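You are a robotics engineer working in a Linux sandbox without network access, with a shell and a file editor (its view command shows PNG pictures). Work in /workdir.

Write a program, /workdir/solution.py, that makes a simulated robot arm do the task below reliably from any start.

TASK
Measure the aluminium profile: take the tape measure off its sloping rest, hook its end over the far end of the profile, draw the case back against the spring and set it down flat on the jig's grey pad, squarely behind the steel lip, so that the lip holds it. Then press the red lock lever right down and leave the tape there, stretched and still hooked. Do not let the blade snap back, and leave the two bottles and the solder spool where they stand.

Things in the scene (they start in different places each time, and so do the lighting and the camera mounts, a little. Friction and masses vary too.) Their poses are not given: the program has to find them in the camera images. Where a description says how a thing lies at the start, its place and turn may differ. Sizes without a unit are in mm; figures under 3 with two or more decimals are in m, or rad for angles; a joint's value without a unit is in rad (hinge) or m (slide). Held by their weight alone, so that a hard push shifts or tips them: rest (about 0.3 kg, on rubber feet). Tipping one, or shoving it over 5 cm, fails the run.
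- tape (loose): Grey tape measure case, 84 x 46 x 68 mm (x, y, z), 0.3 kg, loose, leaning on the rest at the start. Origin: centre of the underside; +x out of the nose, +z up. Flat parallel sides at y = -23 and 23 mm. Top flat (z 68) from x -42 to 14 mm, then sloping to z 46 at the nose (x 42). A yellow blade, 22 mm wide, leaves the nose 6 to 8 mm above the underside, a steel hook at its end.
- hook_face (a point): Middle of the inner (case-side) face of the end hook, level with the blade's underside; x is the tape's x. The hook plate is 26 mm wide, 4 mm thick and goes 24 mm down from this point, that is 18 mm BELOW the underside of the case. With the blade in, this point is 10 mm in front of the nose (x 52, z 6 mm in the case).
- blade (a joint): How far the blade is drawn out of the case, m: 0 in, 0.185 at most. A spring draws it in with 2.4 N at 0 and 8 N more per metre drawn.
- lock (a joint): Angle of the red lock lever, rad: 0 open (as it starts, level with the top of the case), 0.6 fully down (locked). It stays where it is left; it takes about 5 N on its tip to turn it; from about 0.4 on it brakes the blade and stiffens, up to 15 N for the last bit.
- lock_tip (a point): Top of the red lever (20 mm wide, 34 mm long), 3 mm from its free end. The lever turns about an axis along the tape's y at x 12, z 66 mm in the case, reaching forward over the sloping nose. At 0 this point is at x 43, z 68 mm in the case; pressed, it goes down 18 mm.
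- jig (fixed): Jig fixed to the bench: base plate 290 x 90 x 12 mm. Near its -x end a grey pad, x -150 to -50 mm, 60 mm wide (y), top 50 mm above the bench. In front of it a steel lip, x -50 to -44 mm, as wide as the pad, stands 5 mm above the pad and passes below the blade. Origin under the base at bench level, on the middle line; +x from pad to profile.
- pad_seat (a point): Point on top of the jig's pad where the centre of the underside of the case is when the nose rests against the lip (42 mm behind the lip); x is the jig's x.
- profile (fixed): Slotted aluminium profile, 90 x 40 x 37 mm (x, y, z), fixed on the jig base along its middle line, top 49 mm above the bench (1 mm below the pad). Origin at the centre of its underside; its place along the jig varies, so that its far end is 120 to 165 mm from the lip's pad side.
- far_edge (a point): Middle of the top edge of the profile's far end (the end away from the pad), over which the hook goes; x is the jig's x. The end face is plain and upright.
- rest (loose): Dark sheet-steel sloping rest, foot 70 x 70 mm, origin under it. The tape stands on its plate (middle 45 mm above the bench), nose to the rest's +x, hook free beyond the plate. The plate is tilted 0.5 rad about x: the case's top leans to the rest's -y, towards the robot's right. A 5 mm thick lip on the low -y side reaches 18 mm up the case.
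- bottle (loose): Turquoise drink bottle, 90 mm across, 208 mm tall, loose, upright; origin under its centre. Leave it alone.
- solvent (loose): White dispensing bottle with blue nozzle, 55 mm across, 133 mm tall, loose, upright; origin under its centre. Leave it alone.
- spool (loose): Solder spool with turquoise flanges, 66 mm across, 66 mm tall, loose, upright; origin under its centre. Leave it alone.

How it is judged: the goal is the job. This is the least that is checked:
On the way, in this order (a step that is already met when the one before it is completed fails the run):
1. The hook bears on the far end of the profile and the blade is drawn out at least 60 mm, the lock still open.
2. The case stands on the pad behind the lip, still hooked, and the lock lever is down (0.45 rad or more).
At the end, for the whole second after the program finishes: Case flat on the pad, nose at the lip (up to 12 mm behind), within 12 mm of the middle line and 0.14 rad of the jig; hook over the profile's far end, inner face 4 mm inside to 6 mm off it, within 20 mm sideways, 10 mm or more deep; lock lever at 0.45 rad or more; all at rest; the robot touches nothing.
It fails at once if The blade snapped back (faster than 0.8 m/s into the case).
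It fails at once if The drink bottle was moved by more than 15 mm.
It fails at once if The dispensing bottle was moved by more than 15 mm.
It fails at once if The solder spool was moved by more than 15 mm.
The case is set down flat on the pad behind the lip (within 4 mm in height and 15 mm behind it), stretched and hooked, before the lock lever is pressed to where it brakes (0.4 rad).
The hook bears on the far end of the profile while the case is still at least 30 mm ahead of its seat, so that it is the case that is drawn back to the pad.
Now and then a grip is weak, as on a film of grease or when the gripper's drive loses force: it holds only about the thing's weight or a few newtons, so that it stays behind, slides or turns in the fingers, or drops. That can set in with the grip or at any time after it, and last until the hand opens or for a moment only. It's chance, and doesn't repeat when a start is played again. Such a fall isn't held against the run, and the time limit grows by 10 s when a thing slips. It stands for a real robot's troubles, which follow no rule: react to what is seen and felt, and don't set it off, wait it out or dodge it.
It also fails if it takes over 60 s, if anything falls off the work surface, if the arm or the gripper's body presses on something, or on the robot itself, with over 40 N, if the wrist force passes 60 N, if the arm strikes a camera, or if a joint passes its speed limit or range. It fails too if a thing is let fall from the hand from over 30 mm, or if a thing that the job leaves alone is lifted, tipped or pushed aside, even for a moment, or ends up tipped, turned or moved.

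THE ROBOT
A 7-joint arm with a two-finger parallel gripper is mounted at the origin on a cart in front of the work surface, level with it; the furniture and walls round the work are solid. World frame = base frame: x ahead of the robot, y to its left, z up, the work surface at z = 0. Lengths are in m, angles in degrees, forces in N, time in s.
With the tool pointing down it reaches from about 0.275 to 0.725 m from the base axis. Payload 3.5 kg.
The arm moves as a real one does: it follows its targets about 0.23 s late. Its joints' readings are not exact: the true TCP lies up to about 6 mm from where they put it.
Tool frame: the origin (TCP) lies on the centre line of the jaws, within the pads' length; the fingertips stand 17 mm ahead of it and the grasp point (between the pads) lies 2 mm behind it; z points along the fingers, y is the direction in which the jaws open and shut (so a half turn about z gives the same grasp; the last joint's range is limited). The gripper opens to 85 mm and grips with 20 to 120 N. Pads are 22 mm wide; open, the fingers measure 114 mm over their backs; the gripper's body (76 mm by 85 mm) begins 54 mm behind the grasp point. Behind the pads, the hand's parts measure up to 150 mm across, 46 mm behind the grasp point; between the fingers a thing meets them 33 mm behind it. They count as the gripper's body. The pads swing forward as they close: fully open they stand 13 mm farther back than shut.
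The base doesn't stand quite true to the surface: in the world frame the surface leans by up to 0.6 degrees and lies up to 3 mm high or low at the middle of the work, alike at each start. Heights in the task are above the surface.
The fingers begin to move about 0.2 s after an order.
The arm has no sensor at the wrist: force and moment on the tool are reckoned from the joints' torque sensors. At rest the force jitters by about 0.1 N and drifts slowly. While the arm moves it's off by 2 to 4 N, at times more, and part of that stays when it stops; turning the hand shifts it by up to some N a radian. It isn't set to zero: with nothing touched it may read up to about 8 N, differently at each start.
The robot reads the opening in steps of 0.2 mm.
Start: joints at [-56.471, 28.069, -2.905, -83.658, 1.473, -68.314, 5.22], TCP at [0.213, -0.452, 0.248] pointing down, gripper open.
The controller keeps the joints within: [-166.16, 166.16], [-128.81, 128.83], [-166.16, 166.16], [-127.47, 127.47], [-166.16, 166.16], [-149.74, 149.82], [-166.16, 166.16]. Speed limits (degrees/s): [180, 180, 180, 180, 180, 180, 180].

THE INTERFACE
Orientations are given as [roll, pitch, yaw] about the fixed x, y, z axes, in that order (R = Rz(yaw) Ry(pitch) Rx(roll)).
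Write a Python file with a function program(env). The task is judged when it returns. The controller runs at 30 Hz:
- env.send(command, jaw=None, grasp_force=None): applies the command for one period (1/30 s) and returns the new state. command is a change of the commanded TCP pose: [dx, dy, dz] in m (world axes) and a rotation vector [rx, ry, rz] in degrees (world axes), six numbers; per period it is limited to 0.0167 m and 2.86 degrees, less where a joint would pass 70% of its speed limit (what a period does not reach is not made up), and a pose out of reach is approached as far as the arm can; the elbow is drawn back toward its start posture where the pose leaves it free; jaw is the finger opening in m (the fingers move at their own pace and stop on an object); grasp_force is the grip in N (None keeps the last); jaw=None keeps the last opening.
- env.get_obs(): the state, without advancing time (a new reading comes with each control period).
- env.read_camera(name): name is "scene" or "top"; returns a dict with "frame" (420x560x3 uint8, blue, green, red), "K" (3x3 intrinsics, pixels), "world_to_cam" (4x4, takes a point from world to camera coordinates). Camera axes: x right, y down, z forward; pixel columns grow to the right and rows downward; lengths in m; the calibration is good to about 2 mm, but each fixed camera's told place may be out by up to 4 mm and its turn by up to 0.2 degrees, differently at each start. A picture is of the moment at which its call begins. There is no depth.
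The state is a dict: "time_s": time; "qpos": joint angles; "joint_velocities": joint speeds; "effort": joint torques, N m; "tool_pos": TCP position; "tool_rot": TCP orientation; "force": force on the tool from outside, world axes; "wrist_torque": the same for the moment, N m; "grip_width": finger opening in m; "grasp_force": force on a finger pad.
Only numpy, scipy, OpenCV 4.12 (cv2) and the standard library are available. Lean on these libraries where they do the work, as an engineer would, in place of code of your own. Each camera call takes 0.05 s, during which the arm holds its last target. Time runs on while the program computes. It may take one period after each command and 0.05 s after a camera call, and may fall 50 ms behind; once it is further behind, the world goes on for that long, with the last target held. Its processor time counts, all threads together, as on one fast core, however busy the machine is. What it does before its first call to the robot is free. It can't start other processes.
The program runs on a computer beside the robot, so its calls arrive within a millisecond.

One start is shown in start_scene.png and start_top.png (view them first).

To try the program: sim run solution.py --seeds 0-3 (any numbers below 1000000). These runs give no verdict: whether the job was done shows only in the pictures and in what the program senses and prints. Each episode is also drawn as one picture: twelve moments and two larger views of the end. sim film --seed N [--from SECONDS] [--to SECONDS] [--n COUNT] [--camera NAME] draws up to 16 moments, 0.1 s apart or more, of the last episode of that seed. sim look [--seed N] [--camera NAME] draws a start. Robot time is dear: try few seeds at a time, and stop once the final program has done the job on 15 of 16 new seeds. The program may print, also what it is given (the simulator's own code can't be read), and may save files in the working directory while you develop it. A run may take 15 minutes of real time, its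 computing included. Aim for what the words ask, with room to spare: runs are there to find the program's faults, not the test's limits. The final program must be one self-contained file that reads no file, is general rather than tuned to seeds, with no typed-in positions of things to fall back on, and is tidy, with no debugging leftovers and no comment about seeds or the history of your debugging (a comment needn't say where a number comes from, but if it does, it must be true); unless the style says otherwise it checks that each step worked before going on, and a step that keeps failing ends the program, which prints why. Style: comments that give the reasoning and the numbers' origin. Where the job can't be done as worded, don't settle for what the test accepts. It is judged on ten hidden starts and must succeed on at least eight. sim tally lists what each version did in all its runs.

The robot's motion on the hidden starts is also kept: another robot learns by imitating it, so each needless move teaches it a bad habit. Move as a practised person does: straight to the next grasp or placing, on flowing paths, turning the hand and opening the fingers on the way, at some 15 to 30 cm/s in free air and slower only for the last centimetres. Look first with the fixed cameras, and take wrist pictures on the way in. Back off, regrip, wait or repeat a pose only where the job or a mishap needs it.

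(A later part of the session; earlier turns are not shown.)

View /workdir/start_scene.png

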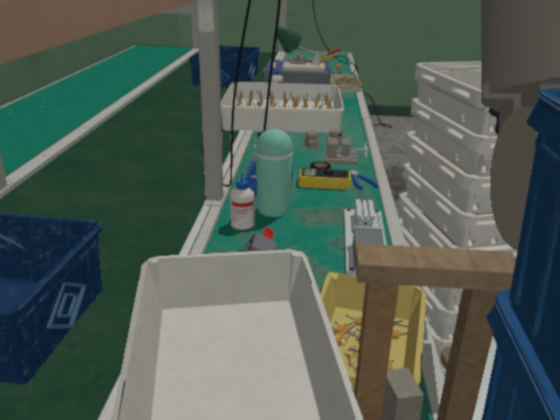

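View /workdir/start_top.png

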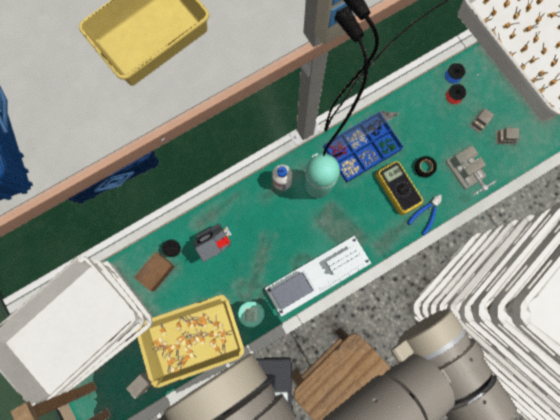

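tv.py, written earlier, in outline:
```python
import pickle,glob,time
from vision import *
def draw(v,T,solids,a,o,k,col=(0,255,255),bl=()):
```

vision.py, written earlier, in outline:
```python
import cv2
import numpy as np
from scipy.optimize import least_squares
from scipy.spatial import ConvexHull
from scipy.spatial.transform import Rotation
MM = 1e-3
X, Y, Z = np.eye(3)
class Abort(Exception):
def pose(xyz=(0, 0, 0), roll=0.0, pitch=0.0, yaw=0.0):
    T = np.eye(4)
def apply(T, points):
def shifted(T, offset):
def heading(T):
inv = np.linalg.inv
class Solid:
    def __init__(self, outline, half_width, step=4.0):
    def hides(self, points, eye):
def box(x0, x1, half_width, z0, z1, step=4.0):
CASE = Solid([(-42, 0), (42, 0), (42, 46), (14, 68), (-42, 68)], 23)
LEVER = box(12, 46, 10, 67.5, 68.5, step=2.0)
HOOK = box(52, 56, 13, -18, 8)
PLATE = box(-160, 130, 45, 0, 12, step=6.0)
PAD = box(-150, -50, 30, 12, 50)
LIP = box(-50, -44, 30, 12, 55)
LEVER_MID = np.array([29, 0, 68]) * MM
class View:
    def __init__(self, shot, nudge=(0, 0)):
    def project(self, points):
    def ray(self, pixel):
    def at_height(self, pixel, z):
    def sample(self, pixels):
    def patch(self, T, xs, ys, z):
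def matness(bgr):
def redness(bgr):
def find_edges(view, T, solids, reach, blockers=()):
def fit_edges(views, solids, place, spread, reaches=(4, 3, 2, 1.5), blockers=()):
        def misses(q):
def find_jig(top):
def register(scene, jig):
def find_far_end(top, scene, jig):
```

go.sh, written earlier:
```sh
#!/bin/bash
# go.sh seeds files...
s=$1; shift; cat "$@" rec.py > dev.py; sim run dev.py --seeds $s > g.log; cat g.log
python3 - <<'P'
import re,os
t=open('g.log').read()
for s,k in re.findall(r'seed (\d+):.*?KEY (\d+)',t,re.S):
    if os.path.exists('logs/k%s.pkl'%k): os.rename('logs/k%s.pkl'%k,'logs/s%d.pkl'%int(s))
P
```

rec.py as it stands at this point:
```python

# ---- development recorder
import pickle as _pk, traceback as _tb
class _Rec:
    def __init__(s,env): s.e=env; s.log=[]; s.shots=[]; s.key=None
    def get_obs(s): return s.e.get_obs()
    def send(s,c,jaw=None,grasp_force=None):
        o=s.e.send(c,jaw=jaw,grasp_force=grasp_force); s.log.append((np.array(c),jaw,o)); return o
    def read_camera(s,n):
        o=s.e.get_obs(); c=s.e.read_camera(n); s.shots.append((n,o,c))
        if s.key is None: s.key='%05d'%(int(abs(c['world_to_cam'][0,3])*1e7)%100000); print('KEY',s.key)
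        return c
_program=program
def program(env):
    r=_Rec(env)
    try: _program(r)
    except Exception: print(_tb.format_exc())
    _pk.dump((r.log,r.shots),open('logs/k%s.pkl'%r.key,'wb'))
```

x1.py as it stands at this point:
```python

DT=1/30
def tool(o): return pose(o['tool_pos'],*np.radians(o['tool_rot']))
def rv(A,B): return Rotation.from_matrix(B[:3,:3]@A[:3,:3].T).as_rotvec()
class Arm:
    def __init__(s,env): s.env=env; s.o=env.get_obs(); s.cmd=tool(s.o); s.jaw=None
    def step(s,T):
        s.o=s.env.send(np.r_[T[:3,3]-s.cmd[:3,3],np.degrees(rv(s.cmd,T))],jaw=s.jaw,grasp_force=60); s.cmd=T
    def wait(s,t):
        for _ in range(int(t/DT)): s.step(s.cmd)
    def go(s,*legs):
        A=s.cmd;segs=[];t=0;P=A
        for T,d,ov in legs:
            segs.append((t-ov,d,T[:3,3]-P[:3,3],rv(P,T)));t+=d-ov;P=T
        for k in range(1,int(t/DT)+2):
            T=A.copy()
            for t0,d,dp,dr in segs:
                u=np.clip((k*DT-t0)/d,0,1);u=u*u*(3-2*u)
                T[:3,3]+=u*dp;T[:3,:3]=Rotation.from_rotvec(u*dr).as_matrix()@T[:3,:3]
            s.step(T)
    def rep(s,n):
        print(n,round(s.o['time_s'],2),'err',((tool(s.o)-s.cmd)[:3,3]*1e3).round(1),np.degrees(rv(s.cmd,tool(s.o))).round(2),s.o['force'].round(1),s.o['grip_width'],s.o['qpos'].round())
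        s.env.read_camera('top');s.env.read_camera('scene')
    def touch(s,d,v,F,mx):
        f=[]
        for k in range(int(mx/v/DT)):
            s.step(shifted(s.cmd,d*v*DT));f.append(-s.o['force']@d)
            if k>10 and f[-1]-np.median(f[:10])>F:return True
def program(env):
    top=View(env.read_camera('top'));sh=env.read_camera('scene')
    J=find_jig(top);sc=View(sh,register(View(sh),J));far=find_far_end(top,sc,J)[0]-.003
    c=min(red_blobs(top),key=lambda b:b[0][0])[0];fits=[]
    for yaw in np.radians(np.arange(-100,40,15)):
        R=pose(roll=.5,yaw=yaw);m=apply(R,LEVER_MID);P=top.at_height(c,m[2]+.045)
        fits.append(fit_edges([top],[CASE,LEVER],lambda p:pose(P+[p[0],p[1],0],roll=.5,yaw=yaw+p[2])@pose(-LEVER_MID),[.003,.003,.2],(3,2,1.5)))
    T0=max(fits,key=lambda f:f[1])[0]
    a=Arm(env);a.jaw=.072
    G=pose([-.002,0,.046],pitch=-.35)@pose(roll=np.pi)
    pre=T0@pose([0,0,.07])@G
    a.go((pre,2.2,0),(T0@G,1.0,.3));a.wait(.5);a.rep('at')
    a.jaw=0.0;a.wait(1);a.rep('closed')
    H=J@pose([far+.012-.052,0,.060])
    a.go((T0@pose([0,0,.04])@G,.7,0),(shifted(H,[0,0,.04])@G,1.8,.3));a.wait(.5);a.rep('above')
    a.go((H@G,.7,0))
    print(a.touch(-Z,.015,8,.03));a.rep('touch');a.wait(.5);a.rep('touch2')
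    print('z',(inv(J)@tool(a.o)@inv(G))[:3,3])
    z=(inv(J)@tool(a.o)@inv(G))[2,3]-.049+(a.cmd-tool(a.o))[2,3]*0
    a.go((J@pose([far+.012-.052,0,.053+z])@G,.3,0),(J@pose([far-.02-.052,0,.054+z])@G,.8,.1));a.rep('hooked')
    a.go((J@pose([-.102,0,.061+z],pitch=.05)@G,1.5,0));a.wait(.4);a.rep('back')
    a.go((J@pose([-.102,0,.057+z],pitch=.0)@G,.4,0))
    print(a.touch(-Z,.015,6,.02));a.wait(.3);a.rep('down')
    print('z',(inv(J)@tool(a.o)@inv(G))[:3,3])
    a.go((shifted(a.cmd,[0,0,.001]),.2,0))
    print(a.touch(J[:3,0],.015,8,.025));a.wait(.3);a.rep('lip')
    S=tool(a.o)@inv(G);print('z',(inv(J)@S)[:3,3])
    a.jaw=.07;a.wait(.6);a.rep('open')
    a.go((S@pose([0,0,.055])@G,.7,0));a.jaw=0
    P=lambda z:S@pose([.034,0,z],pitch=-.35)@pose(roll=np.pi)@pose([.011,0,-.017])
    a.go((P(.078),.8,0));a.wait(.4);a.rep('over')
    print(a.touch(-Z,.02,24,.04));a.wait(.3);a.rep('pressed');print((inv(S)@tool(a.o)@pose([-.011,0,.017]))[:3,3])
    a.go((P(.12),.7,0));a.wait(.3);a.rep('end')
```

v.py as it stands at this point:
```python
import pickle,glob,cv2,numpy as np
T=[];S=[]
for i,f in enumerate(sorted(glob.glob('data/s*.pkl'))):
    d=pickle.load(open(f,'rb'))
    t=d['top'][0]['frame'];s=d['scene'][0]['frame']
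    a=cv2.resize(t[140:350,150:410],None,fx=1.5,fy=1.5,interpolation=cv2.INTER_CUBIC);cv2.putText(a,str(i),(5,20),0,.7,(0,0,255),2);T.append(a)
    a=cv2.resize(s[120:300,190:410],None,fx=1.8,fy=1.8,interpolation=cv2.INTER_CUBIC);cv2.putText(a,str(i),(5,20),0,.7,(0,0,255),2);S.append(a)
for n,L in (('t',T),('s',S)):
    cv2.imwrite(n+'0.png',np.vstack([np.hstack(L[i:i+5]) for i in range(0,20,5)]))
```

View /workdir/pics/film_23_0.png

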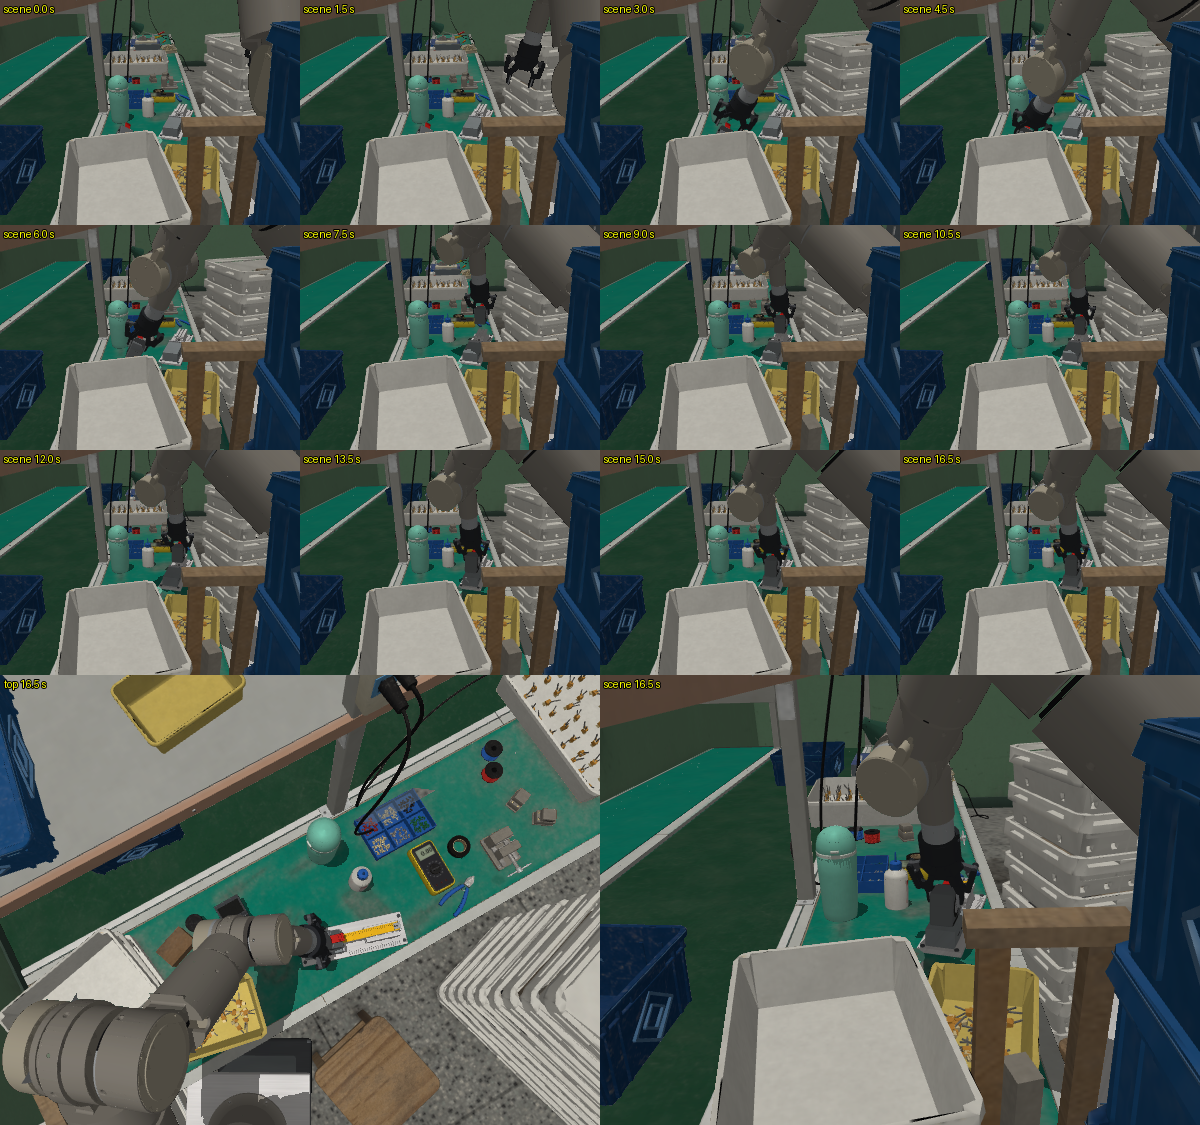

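```bash
cd /workdir; cat > rec.py <<'E'

# ---- development recorder
import pickle as _pk, traceback as _tb
class _Rec:
    def __init__(s,env): s.e=env; s.f=None
    def w(s,x):
        if s.f: s.f.write(_pk.dumps(x))
    def get_obs(s): return s.e.get_obs()
    def send(s,c,jaw=None,grasp_force=None):
        o=s.e.send(c,jaw=jaw,grasp_force=grasp_force); s.w(('cmd',o,(np.array(c),jaw))); return o
    def read_camera(s,n):
        o=s.e.get_obs(); c=s.e.read_camera(n)
        if s.f is None:
            k='%05d'%(int(abs(c['world_to_cam'][0,3])*1e7)%100000); print('KEY',k); s.f=open('logs/k%s.pkl'%k,'wb',buffering=0)
        s.w((n,o,c)); return c
_program=program
def program(env):
    try: _program(_Rec(env))
    except Exception: print(_tb.format_exc())
E
python3 - <<'E'
s=open('x1.py').read()
s=s.replace("if k>10 and f[-1]-np.median(f[:10])>F:return True","if k>10 and f[-1]-np.median(f[:10])>F:\n                s.step(shifted(s.cmd,-d*v*.23));return True")
s=s.replace(".015,8,.03",".01,6,.03").replace(".015,6,.02",".01,6,.02").replace(".015,8,.025",".01,5,.025").replace(".02,24,.04",".015,22,.04")
s=s.replace("a=Arm(env);","a=Arm(env);a.wait(.5);a.rep('start');")
open('x1.py','w').write(s)
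E
cat > lg.py <<'E'
import pickle,numpy as np,cv2
def load(n):
    f=open('logs/s%d.pkl'%n,'rb');L=[]
    while True:
        try:L.append(pickle.load(f))
        except Exception:return L
def plot(t,rows,fn,W=1800,H=200):
    im=np.full((H*len(rows),W,3),255,'u1');x=(t-t[0])/(t[-1]-t[0])*(W-60)+50
    for i,(n,Y) in enumerate(rows):
        Y=np.array(Y).reshape(len(t),-1);lo,hi=Y.min(),Y.max()+1e-9
        for s in np.arange(np.ceil(t[0]),t[-1]):
            xx=int(np.interp(s,t,x));cv2.line(im,(xx,i*H),(xx,i*H+H),(220,)*3);cv2.putText(im,'%d'%s,(xx,i*H+H-2),0,.4,(0,0,0))
        for v in np.linspace(lo,hi,5):
            yy=int(i*H+H-15-(v-lo)/(hi-lo)*(H-30));cv2.line(im,(50,yy),(W,yy),(220,)*3);cv2.putText(im,'%.3g'%v,(0,yy),0,.4,(0,0,0))
        for j in range(Y.shape[1]):
            cv2.polylines(im,[np.c_[x,i*H+H-15-(Y[:,j]-lo)/(hi-lo)*(H-30)].astype('i4')],False,[(0,0,255),(0,150,0),(255,0,0),(0,0,0),(200,0,200),(0,150,200),(150,150,0)][j],1,cv2.LINE_AA)
        cv2.putText(im,n,(60,i*H+14),0,.5,(0,0,0))
    cv2.imwrite(fn,im)
E
./go.sh 1 vision.py x1.py; cat > pl.py <<'E'
from lg import *
import sys
L=[l for l in load(int(sys.argv[1])) if l[0]=='cmd']
g=lambda k:np.array([l[1][k] for l in L]);t=g('time_s');c=np.cumsum([l[2][0][:3] for l in L],0)+g('tool_pos')[0]
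m=(t>float(sys.argv[2]))&(t<float(sys.argv[3])) if len(sys.argv)>2 else t>-1
v=np.gradient(g('tool_pos'),t,axis=0)
plot(t[m],[('vel',v[m]),('z',np.c_[c[:,2],g('tool_pos')[:,2]][m]),('F',g('force')[m]),('M',g('wrist_torque')[m]),('w',g('grip_width')[m]),('gf',g('grasp_force')[m])],'p.png')
E
python3 pl.py 1
```

View /workdir/p.png

```text
seed 1: stopped at 9.27 s: the force at the wrist passed 60 N (9.27 s, 0.12 s of it while the program computed)
  peaks (forces smoothed over 0.04 s; joint_speed as a share of its limit): {'wrist_N': 60.71, 'joint_speed': 0.31}
  printed:
    KEY 89661
       jig 0.82 [np.float32(0.69), np.float32(0.97)]
       reg [np.float32(0.71), np.float32(0.72), np.float32(0.28), np.float32(0.35)]
    start 0.72 err [-0. -0.  0.] [-0.  0. -0.] [-0.1 -4.4 -1.4] 0.085324 [-56.  28.  -3. -84.   2. -68.   5.]
    at 4.25 err [ 0.5 -3.3  2.3] [-0.17 -0.3  -0.3 ] [-0.5 -1.2 -0.8] 0.072044 [-32.  39.  18. -98.  37. -29. -30.]
    closed 5.35 err [ 0.4 -3.   2.1] [-0.12 -0.27 -0.26] [-0.4 -4.4  0.9] 0.045815999999999996 [-31.  40.  16. -97.  39. -30. -31.]
    above 8.18 err [ 0.6 -2.3  1.6] [-0.31 -0.07 -0.02] [ 1.4 -2.1 -1.7] 0.044654 [  0.  48. -27. -86.  10. -35.  38.]
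seed 1 drawn, picture: /workdir/pics/film_24_1.png
1 run
```

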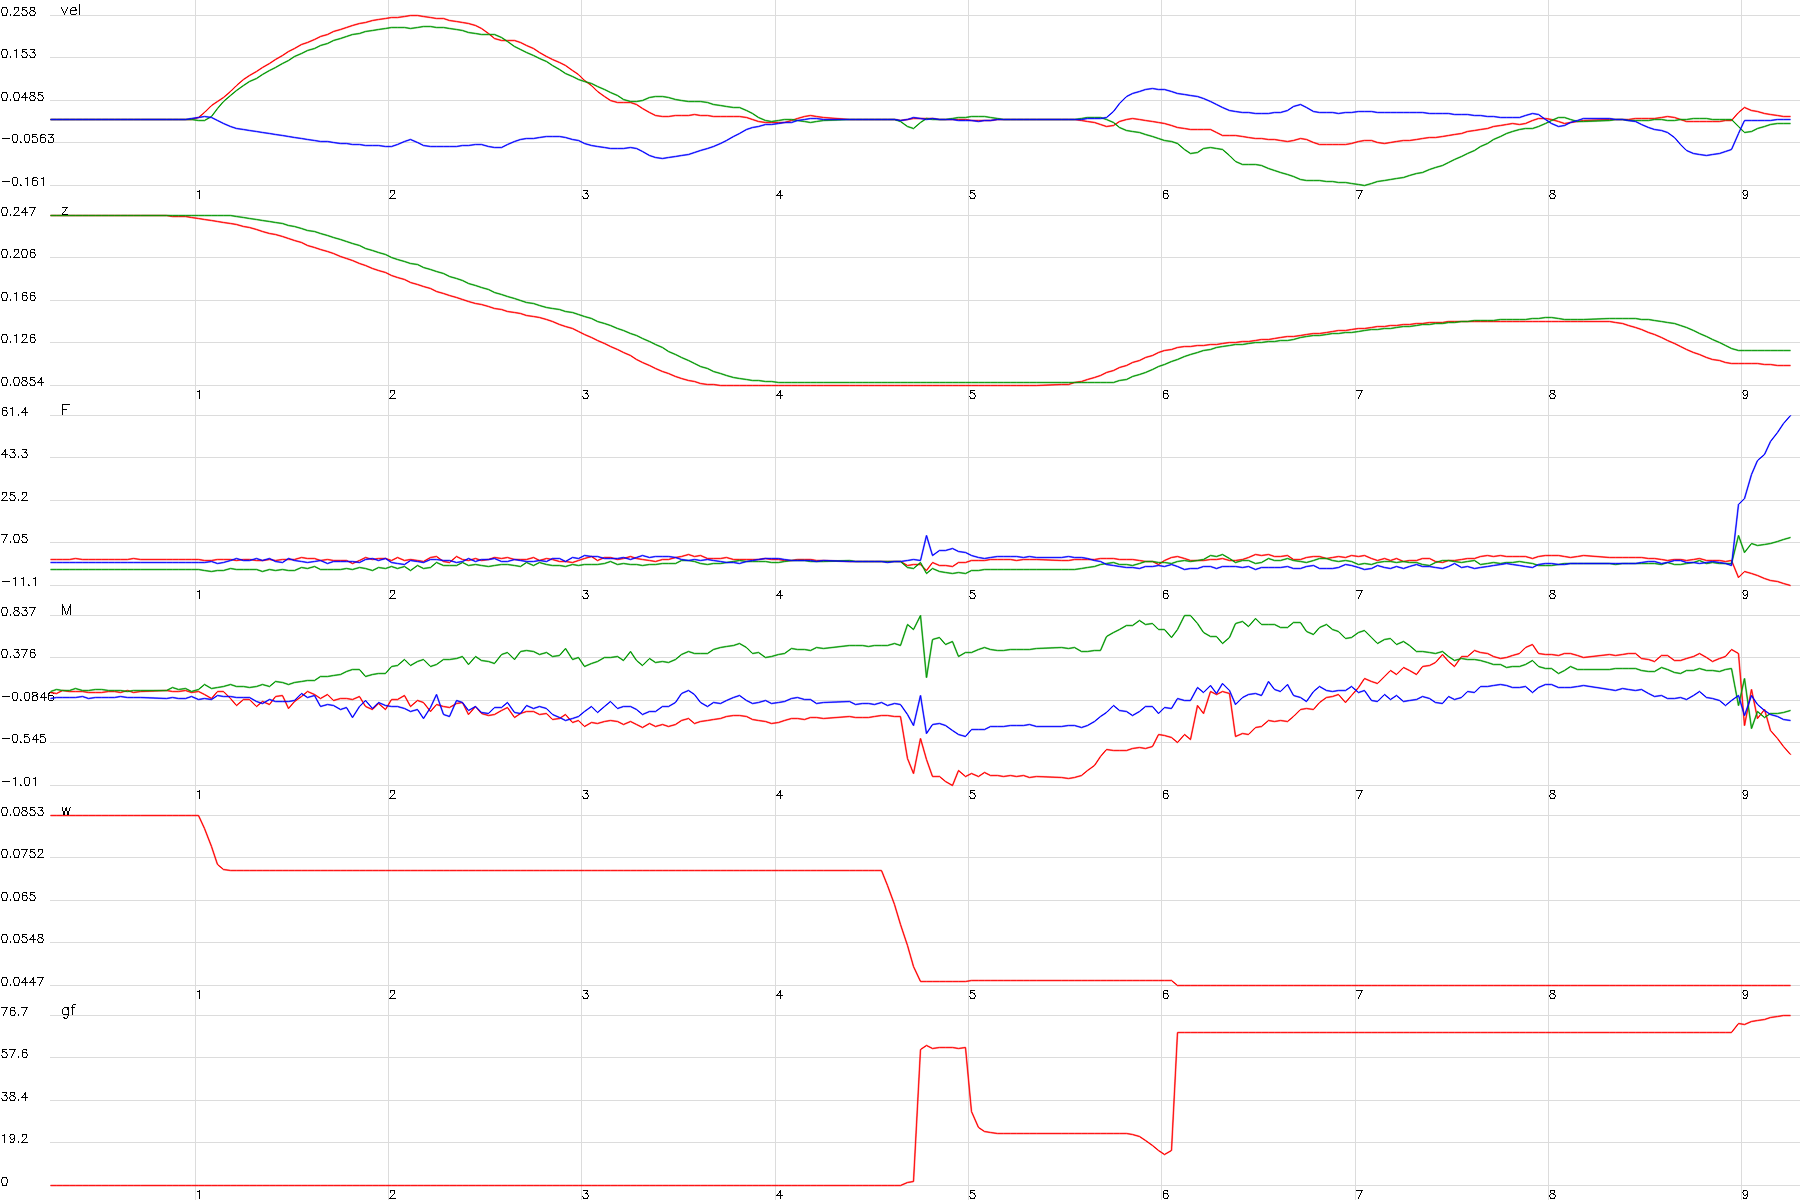

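```bash
cd /workdir; cat > sh.py <<'E'
from lg import *
from tv import *
import sys
L=[l for l in load(int(sys.argv[1])) if l[0]!='cmd']
a0=int(sys.argv[2]) if len(sys.argv)>2 else 0
b0=int(sys.argv[3]) if len(sys.argv)>3 else 99
R=[]
for n,o,c in L[a0:b0]:
    v=View(c);a,_=crop(v,o['tool_pos'],96,96,5);cv2.putText(a,'%s %.1f'%(n,o['time_s']),(5,20),0,.6,(0,0,255),2);R.append(a)
while len(R)%4:R.append(R[0]*0)
cv2.imwrite('p.png',np.vstack([np.hstack(R[i:i+4]) for i in range(0,len(R),4)]))
E
python3 sh.py 1 2
```

View /workdir/p.png

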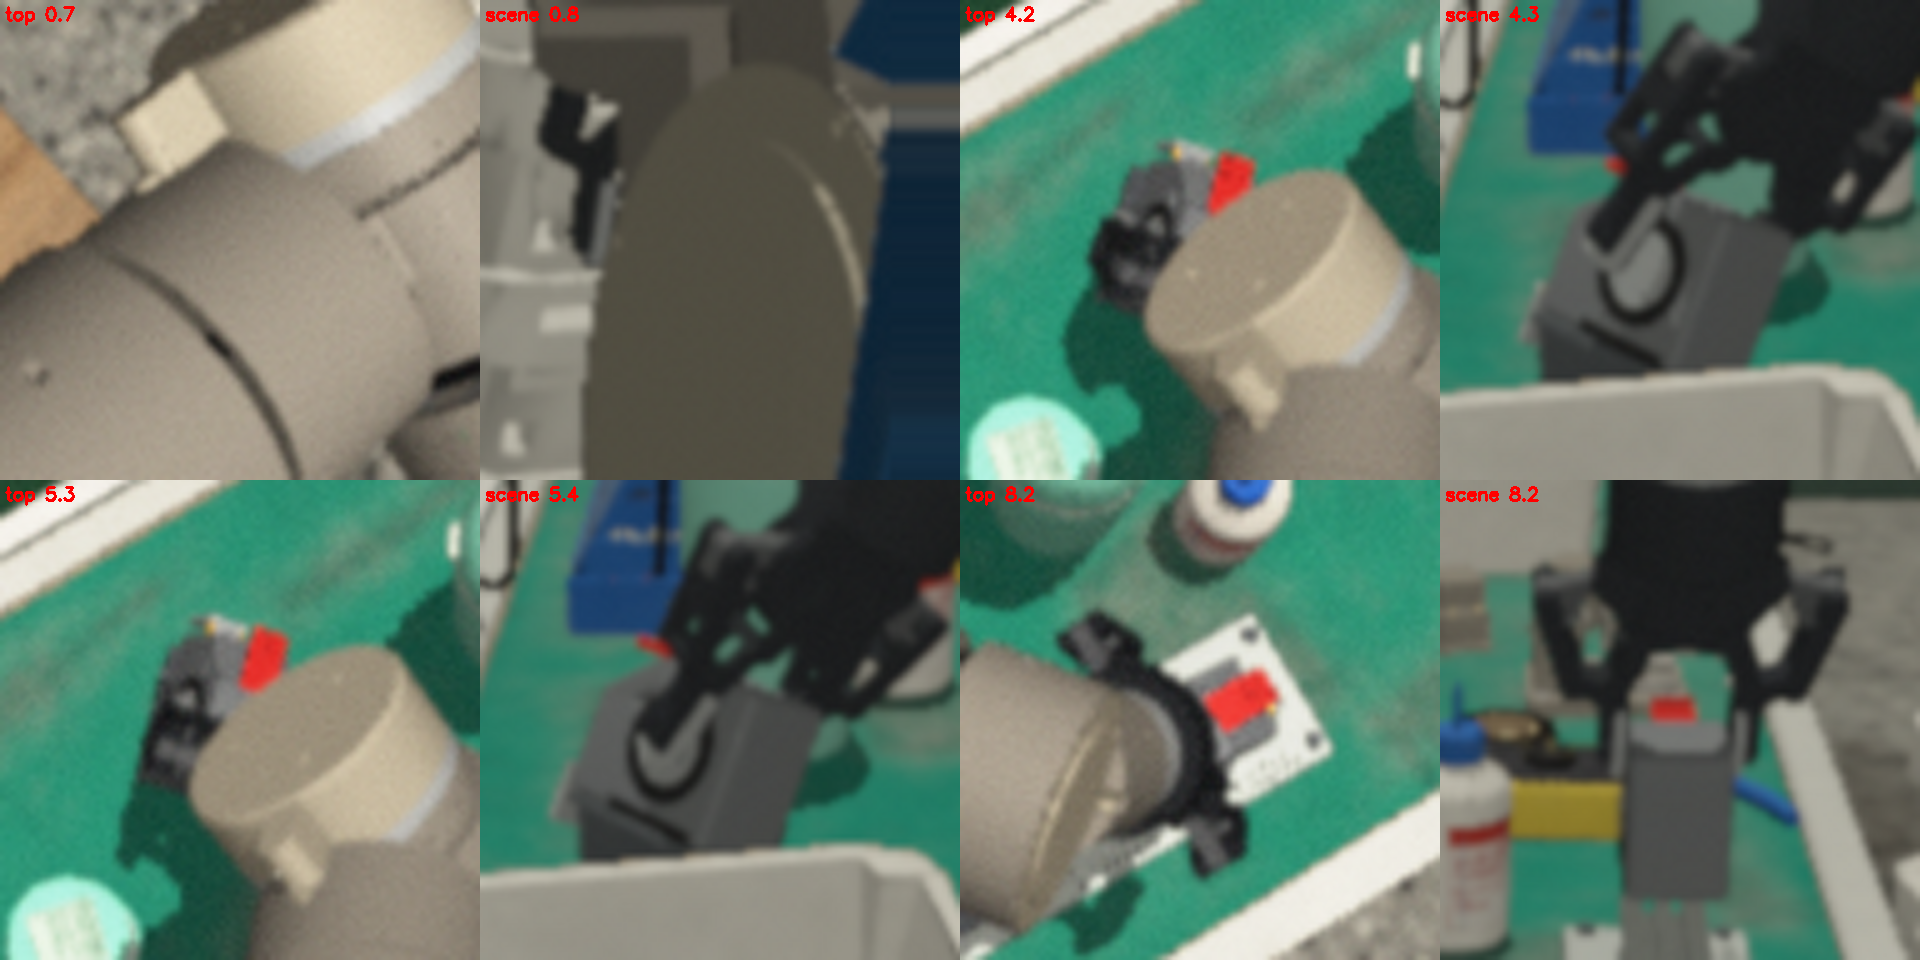

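```bash
cd /workdir; cat > idn.py <<'E'
from lg import *
from scipy.optimize import least_squares
L=[l for l in load(1) if l[0]=='cmd']
g=lambda k:np.array([l[1][k] for l in L]);t=g('time_s');p=g('tool_pos');c=np.cumsum([l[2][0][:3] for l in L],0)+p[0]
m=(t>1.3)&(t<8.8)
for d in (.2,.23,.26):
    e=p-np.stack([np.interp(t-d,t,c[:,i]) for i in range(3)],1);print(d,e[m].mean(0).round(4),e[m].std(0).round(4))
d=.2
e=p-np.stack([np.interp(t-d,t,c[:,i]) for i in range(3)],1)
np.set_printoptions(precision=1,suppress=True,linewidth=200)
print(np.c_[t,e*1e3][::8]); print(np.c_[t,(c-p)*1e3,g('force')][-14:])
print(np.c_[t*10,g('grip_width')*1e3,g('grasp_force'),g('force'),p[:,2]*1e3][(t>4.6)&(t<6.5)])
E
python3 idn.py
cat > ob.py <<'E'
import pickle,glob,time
from vision import *
def discs(top,z,r,feature):
    cell=.004;xs,ys=np.arange(.25,.85,cell),np.arange(-.5,.35,cell)
    f=feature(top.patch(np.eye(4),xs,ys,z)).astype('f')
    n=int(r/cell)+4;d=np.hypot(*np.mgrid[-n:n+1,-n:n+1])*cell
    i=d<r;o=(d>r+.002)&(d<r+.012)
    s=cv2.filter2D(f,-1,i/i.sum()-o/o.sum());_,m,_,(a,b)=cv2.minMaxLoc(s)
    return np.array([xs[a],ys[b]]),m
L=[]
for i,fn in enumerate(sorted(glob.glob('data/s*.pkl'))):
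    d=pickle.load(open(fn,'rb'));top=View(d['top'][0])
    print(i,end=' ')
    J=find_jig(top)
    from tv import crop
    a,o=crop(top,np.array([.58,-.12,0]),220,170,1.75)
    def turq(c):
        return np.clip((c[...,1]-c[...,2]-10)/20,0,1)*np.clip((c[...,2]/(c[...,1]+1)-.35)/.15,0,1)*np.clip((c[...,0]-c[...,2])/15,0,1)
    blue=lambda c:np.clip((c[...,0]-c[...,2])/60,0,1)*np.clip((c[...,0]-c[...,1])/30,0,1)
    white=lambda c:(1-matness(c))*(1-blue(c))*np.clip(c.min(-1)/120,0,1)
    for z,r,f in((.163,.045,turq),(.066,.033,lambda c:np.clip(turq(c)+white(c),0,1)*np.clip(c[...,1]/200,0,1)),(.11,.013,lambda c:blue(c)-white(c))):
        p,m=discs(top,z,r,f);print(p.round(3),round(m,2),apply(inv(J),[*p,0])[:2].round(3),end=' | ')
        cv2.circle(a,tuple(((top.project(np.r_[p,z])-o+.5)*1.75).astype(int)),int(r*500/1.25*1.75),(0,0,255))
    print();L.append(a)
cv2.imwrite('t0.png',np.vstack([np.hstack(L[i:i+5]) for i in range(0,20,5)]))
E
python3 ob.py | grep -v '^$' | sed 's/jig.*//' 
```

View /workdir/t0.png

```text
0.2 [-0.0004 -0.0032  0.0026] [0.0021 0.0031 0.0013]
0.23 [ 0.0009 -0.0026  0.0021] [0.0017 0.0014 0.0007]
0.26 [ 0.0021 -0.002   0.0017] [0.0043 0.004  0.0015]
[[ 0.2  0.   0.   0. ]
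 [ 0.5  0.   0.   0. ]
 [ 0.9  0.   0.   0. ]
 [ 1.1  0.3 -2.   1.6]
 [ 1.4 -0.3 -3.8  2.3]
 [ 1.7 -1.7 -6.   3. ]
 [ 1.9 -3.  -7.7  3.6]
 [ 2.2 -3.7 -8.9  5.6]
 [ 2.5 -4.3 -8.9  5.5]
 [ 2.8 -5.9 -7.2  4.1]
 [ 3.  -4.  -6.6  2.9]
 [ 3.3 -0.1 -5.6  4. ]
 [ 3.5  0.3 -4.5  4.3]
 [ 3.8  0.4 -3.3  4.5]
 [ 4.1 -0.6 -2.6  2.2]
 [ 4.5  0.4 -3.1  2.2]
 [ 4.7  0.4 -4.1  2.2]
 [ 5.   0.7 -4.2  2.4]
 [ 5.2  0.4 -3.1  2.1]
 [ 5.6  0.4 -2.8  2.1]
 [ 5.9 -0.1 -0.8  0.8]
 [ 6.2  0.3 -3.   0.3]
 [ 6.4  0.1 -1.9  0.9]
 [ 6.7  0.2 -0.1  1.2]
 [ 7.   1.   1.6  1.8]
 [ 7.2  1.9  2.3  1.3]
 [ 7.5  2.4  2.5  1.2]
 [ 7.8  2.4  1.8  1.5]
 [ 8.   1.6 -2.5  3.1]
 [ 8.4  0.5 -2.9  2.3]
 [ 8.7  1.4 -3.1  3.5]
 [ 8.9  0.4 -2.9  3.8]
 [ 9.2  4.4 -7.4 11.7]]
[[  8.8  -0.8   3.  -19.5  -0.4  -1.8  -1.5]
 [  8.8  -0.7   2.9 -18.5  -0.5  -1.6  -1.3]
 [  8.9  -0.5   2.9 -17.2  -0.6  -1.9  -1.5]
 [  8.9  -0.4   2.9 -15.8  -1.2  -1.9  -1.9]
 [  8.9  -0.4   2.9 -14.   -0.7  -1.8  -2.9]
 [  9.   -0.3   2.9 -11.9  -7.8  10.   23.1]
 [  9.   -1.5   4.1 -11.9  -5.1   2.9  25.8]
 [  9.1  -2.2   5.1 -12.2  -6.3   6.8  36.1]
 [  9.1  -3.1   6.  -12.5  -7.    5.8  41.9]
 [  9.1  -3.6   6.6 -12.8  -8.2   6.2  44.6]
 [  9.2  -4.1   7.1 -13.1  -9.    6.5  50. ]
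 [  9.2  -4.4   7.4 -13.4  -9.6   7.5  54. ]
 [  9.2  -4.7   7.7 -13.7 -10.5   8.4  57.9]
 [  9.2  -5.    8.  -14.  -11.1   9.4  61.4]]
[[ 46.2  63.9   0.   -1.   -1.1  -1.3  87.6]
 [ 46.5  59.1   0.   -1.1  -1.2  -1.1  87.6]
 [ 46.8  54.1   1.1  -2.6  -3.7  -0.6  87.5]
 [ 47.2  49.1   1.5  -2.4  -4.1  -0.   87.6]
 [ 47.5  45.5  61.2  -2.2  -1.4  -0.8  87.8]
 [ 47.8  45.5  62.8  -4.9  -6.1  10.2  87.8]
 [ 48.2  45.5  61.8  -1.5  -4.1   1.5  87.9]
 [ 48.5  45.5  61.9  -2.7  -5.3   3.8  87.9]
 [ 48.8  45.5  62.   -2.6  -5.6   3.7  87.9]
 [ 49.2  45.5  62.1  -3.   -6.2   4.6  87.9]
 [ 49.5  45.5  61.8  -1.5  -5.7   3.3  87.9]
 [ 49.8  45.5  61.9  -1.5  -6.3   2.8  87.8]
 [ 50.2  45.6  33.3  -0.5  -4.8   1.5  87.8]
 [ 50.5  45.8  25.9  -0.5  -4.8   0.7  87.6]
 [ 50.8  45.8  24.1  -0.5  -4.6   0.4  87.5]
 [ 51.2  45.8  23.6  -0.3  -4.5   0.8  87.5]
 [ 51.5  45.8  23.5  -0.3  -4.5   1.   87.5]
 [ 51.8  45.8  23.4  -0.4  -4.5   1.1  87.5]
 [ 52.2  45.8  23.4  -0.3  -4.4   0.9  87.5]
 [ 52.5  45.8  23.4  -0.4  -4.4   0.9  87.5]
 [ 52.8  45.8  23.4  -0.4  -4.3   0.8  87.5]
 [ 53.2  45.8  23.4  -0.3  -4.3   1.   87.5]
 [ 53.5  45.8  23.4  -0.4  -4.4   0.9  87.5]
 [ 54.8  45.8  23.4  -0.5  -4.3   0.9  87.5]
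 [ 55.2  45.8  23.4  -0.4  -4.5   0.9  87.5]
 [ 55.5  45.8  23.4  -0.4  -4.4   0.7  87.5]
 [ 55.8  45.8  23.4  -0.3  -4.2   0.5  87.6]
 [ 56.2  45.8  23.3  -0.3  -3.7   0.1  87.6]
 [ 56.5  45.8  23.2  -0.1  -3.1  -0.7  87.7]
 [ 56.8  45.8  23.2   0.2  -2.3  -0.9  87.8]
 [ 57.2  45.8  23.1   0.2  -2.   -2.5  87.8]
 [ 57.5  45.8  23.1   0.1  -1.7  -2.6  88.2]
 [ 57.8  45.8  23.1  -0.   -2.3  -3.1  89.2]
 [ 58.2  45.8  23.1  -0.   -2.5  -3.6  90.9]
 [ 58.5  45.8  22.7  -0.3  -2.7  -3.6  93. ]
 [ 58.8  45.8  21.9  -0.7  -1.8  -3.9  95.2]
 [ 59.2  45.8  20.3  -0.9  -1.2  -3.1  97.7]
 [ 59.5  45.8  18.   -1.2  -1.2  -3.2 100.2]
 [ 59.8  45.8  15.6  -2.2  -1.7  -2.7 102.8]
 [ 60.2  45.8  14.   -0.6  -1.6  -3.2 105.2]
 [ 60.5  45.6  15.7   0.6  -2.   -2.3 107.7]
 [ 60.8  44.7  68.6   1.3  -0.9  -3.2 109.9]
 [ 61.2  44.7  68.7   0.1  -0.8  -4.6 112. ]
 [ 61.5  44.7  68.7  -0.4  -0.9  -4.2 114.1]
 [ 61.8  44.7  68.9  -0.7  -0.4  -3.9 116.1]
 [ 62.2  44.7  68.9  -0.4  -0.3  -3.2 117.9]
 [ 62.5  44.7  68.8  -0.    1.4  -3.  119.5]
 [ 62.8  44.7  68.8  -0.3   1.   -4.1 120.9]
 [ 63.2  44.7  68.8   0.1   1.7  -3.1 122. ]
 [ 63.5  44.7  68.8  -0.7   0.3  -3.2 122.9]
 [ 63.8  44.7  68.9  -0.4  -1.6  -3.4 123.5]
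 [ 64.2  44.7  68.9  -0.1  -0.6  -3.5 124.2]
 [ 64.5  44.7  68.9   0.8  -0.7  -3.2 124.8]
 [ 64.8  44.7  68.9   2.1  -1.8  -4.4 125.3]]
0    
[ 0.75  -0.192] 0.63 [-0.037  0.257] | [0.47 0.  ] 0.84 [-0.287  0.027] | [ 0.662 -0.292] 1.7 [0.041 0.149] | 
1    
[0.25  0.224] 0.59 [-0.533  0.011] | [0.486 0.012] 0.81 [-0.233  0.115] | [ 0.654 -0.324] 1.83 [0.142 0.1  ] | 
2    
[ 0.662 -0.284] 0.58 [0.051 0.169] | [0.45 0.1 ] 0.68 [-0.373  0.057] | [ 0.738 -0.16 ] 1.73 [-0.051  0.273] | 
3    
[0.25 0.22] 0.59 [-0.555 -0.054] | [0.458 0.048] 0.84 [-0.316  0.071] | [ 0.678 -0.172] 1.82 [-0.028  0.189] | 
4    
[ 0.586 -0.272] 0.65 [0.043 0.065] | [0.478 0.016] 0.86 [-0.263  0.029] | [ 0.674 -0.288] 1.7 [0.079 0.147] | 
5    
[0.25 0.22] 0.62 [-0.599 -0.093] | [0.462 0.008] 0.72 [-0.333  0.046] | [ 0.682 -0.276] 1.74 [0.004 0.171] | 
6    
[0.25 0.22] 0.57 [-0.465 -0.072] | [0.45  0.052] 0.7 [-0.241  0.062] | [ 0.65 -0.32] 1.74 [0.176 0.129] | 
7    
[ 0.698 -0.164] 0.61 [0.008 0.221] | [0.446 0.016] 0.72 [-0.235  0.029] | [ 0.71  -0.272] 1.77 [0.115 0.203] | 
8    
[0.25 0.22] 0.63 [-0.587 -0.063] | [ 0.466 -0.016] 0.75 [-0.294  0.068] | [ 0.646 -0.304] 1.86 [0.036 0.148] | 
9    
[ 0.698 -0.172] 0.64 [0.031 0.119] | [0.494 0.024] 0.75 [-0.234  0.021] | [ 0.786 -0.24 ] 1.75 [0.131 0.168] | 
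10    
[0.25  0.224] 0.67 [-0.539 -0.111] | [0.454 0.044] 0.63 [-0.312  0.039] | [ 0.694 -0.268] 1.72 [0.052 0.19 ] | 
11    
[0.25  0.216] 0.59 [-0.498 -0.101] | [0.438 0.028] 0.76 [-0.272  0.038] | [ 0.65  -0.316] 1.67 [0.112 0.165] | 
12    
[0.25  0.224] 0.59 [-0.455 -0.116] | [0.434 0.048] 0.62 [-0.236  0.015] | [ 0.702 -0.268] 1.65 [0.14  0.188] | 
13    
[0.25  0.224] 0.66 [-0.464 -0.141] | [0.462 0.048] 0.69 [-0.233  0.01 ] | [ 0.754 -0.18 ] 1.7 [0.07  0.222] | 
14    
[0.25  0.224] 0.61 [-0.504  0.021] | [0.426 0.112] 0.48 [-0.323  0.125] | [ 0.75  -0.172] 1.69 [0.079 0.281] | 
15    
[0.25 0.22] 0.67 [-0.481 -0.116] | [0.458 0.068] 0.6 [-0.285  0.051] | [ 0.662 -0.308] 1.83 [0.128 0.162] | 
16    
[ 0.662 -0.332] 0.61 [0.184 0.157] | [0.442 0.088] 0.64 [-0.29   0.149] | [ 0.626 -0.224] 1.78 [0.071 0.174] | 
17    
[0.25  0.224] 0.65 [-0.604 -0.11 ] | [0.462 0.04 ] 0.72 [-0.362  0.031] | [ 0.654 -0.288] 1.58 [0.011 0.107] | 
18    
[0.25  0.224] 0.6 [-0.474 -0.114] | [0.474 0.02 ] 0.82 [-0.222  0.054] | [ 0.698 -0.268] 1.61 [0.112 0.202] | 
19    
[0.25  0.224] 0.68 [-0.538 -0.203] | [ 0.462 -0.004] 0.66 [-0.267 -0.051] | [ 0.69  -0.296] 1.72 [0.071 0.101] |
```

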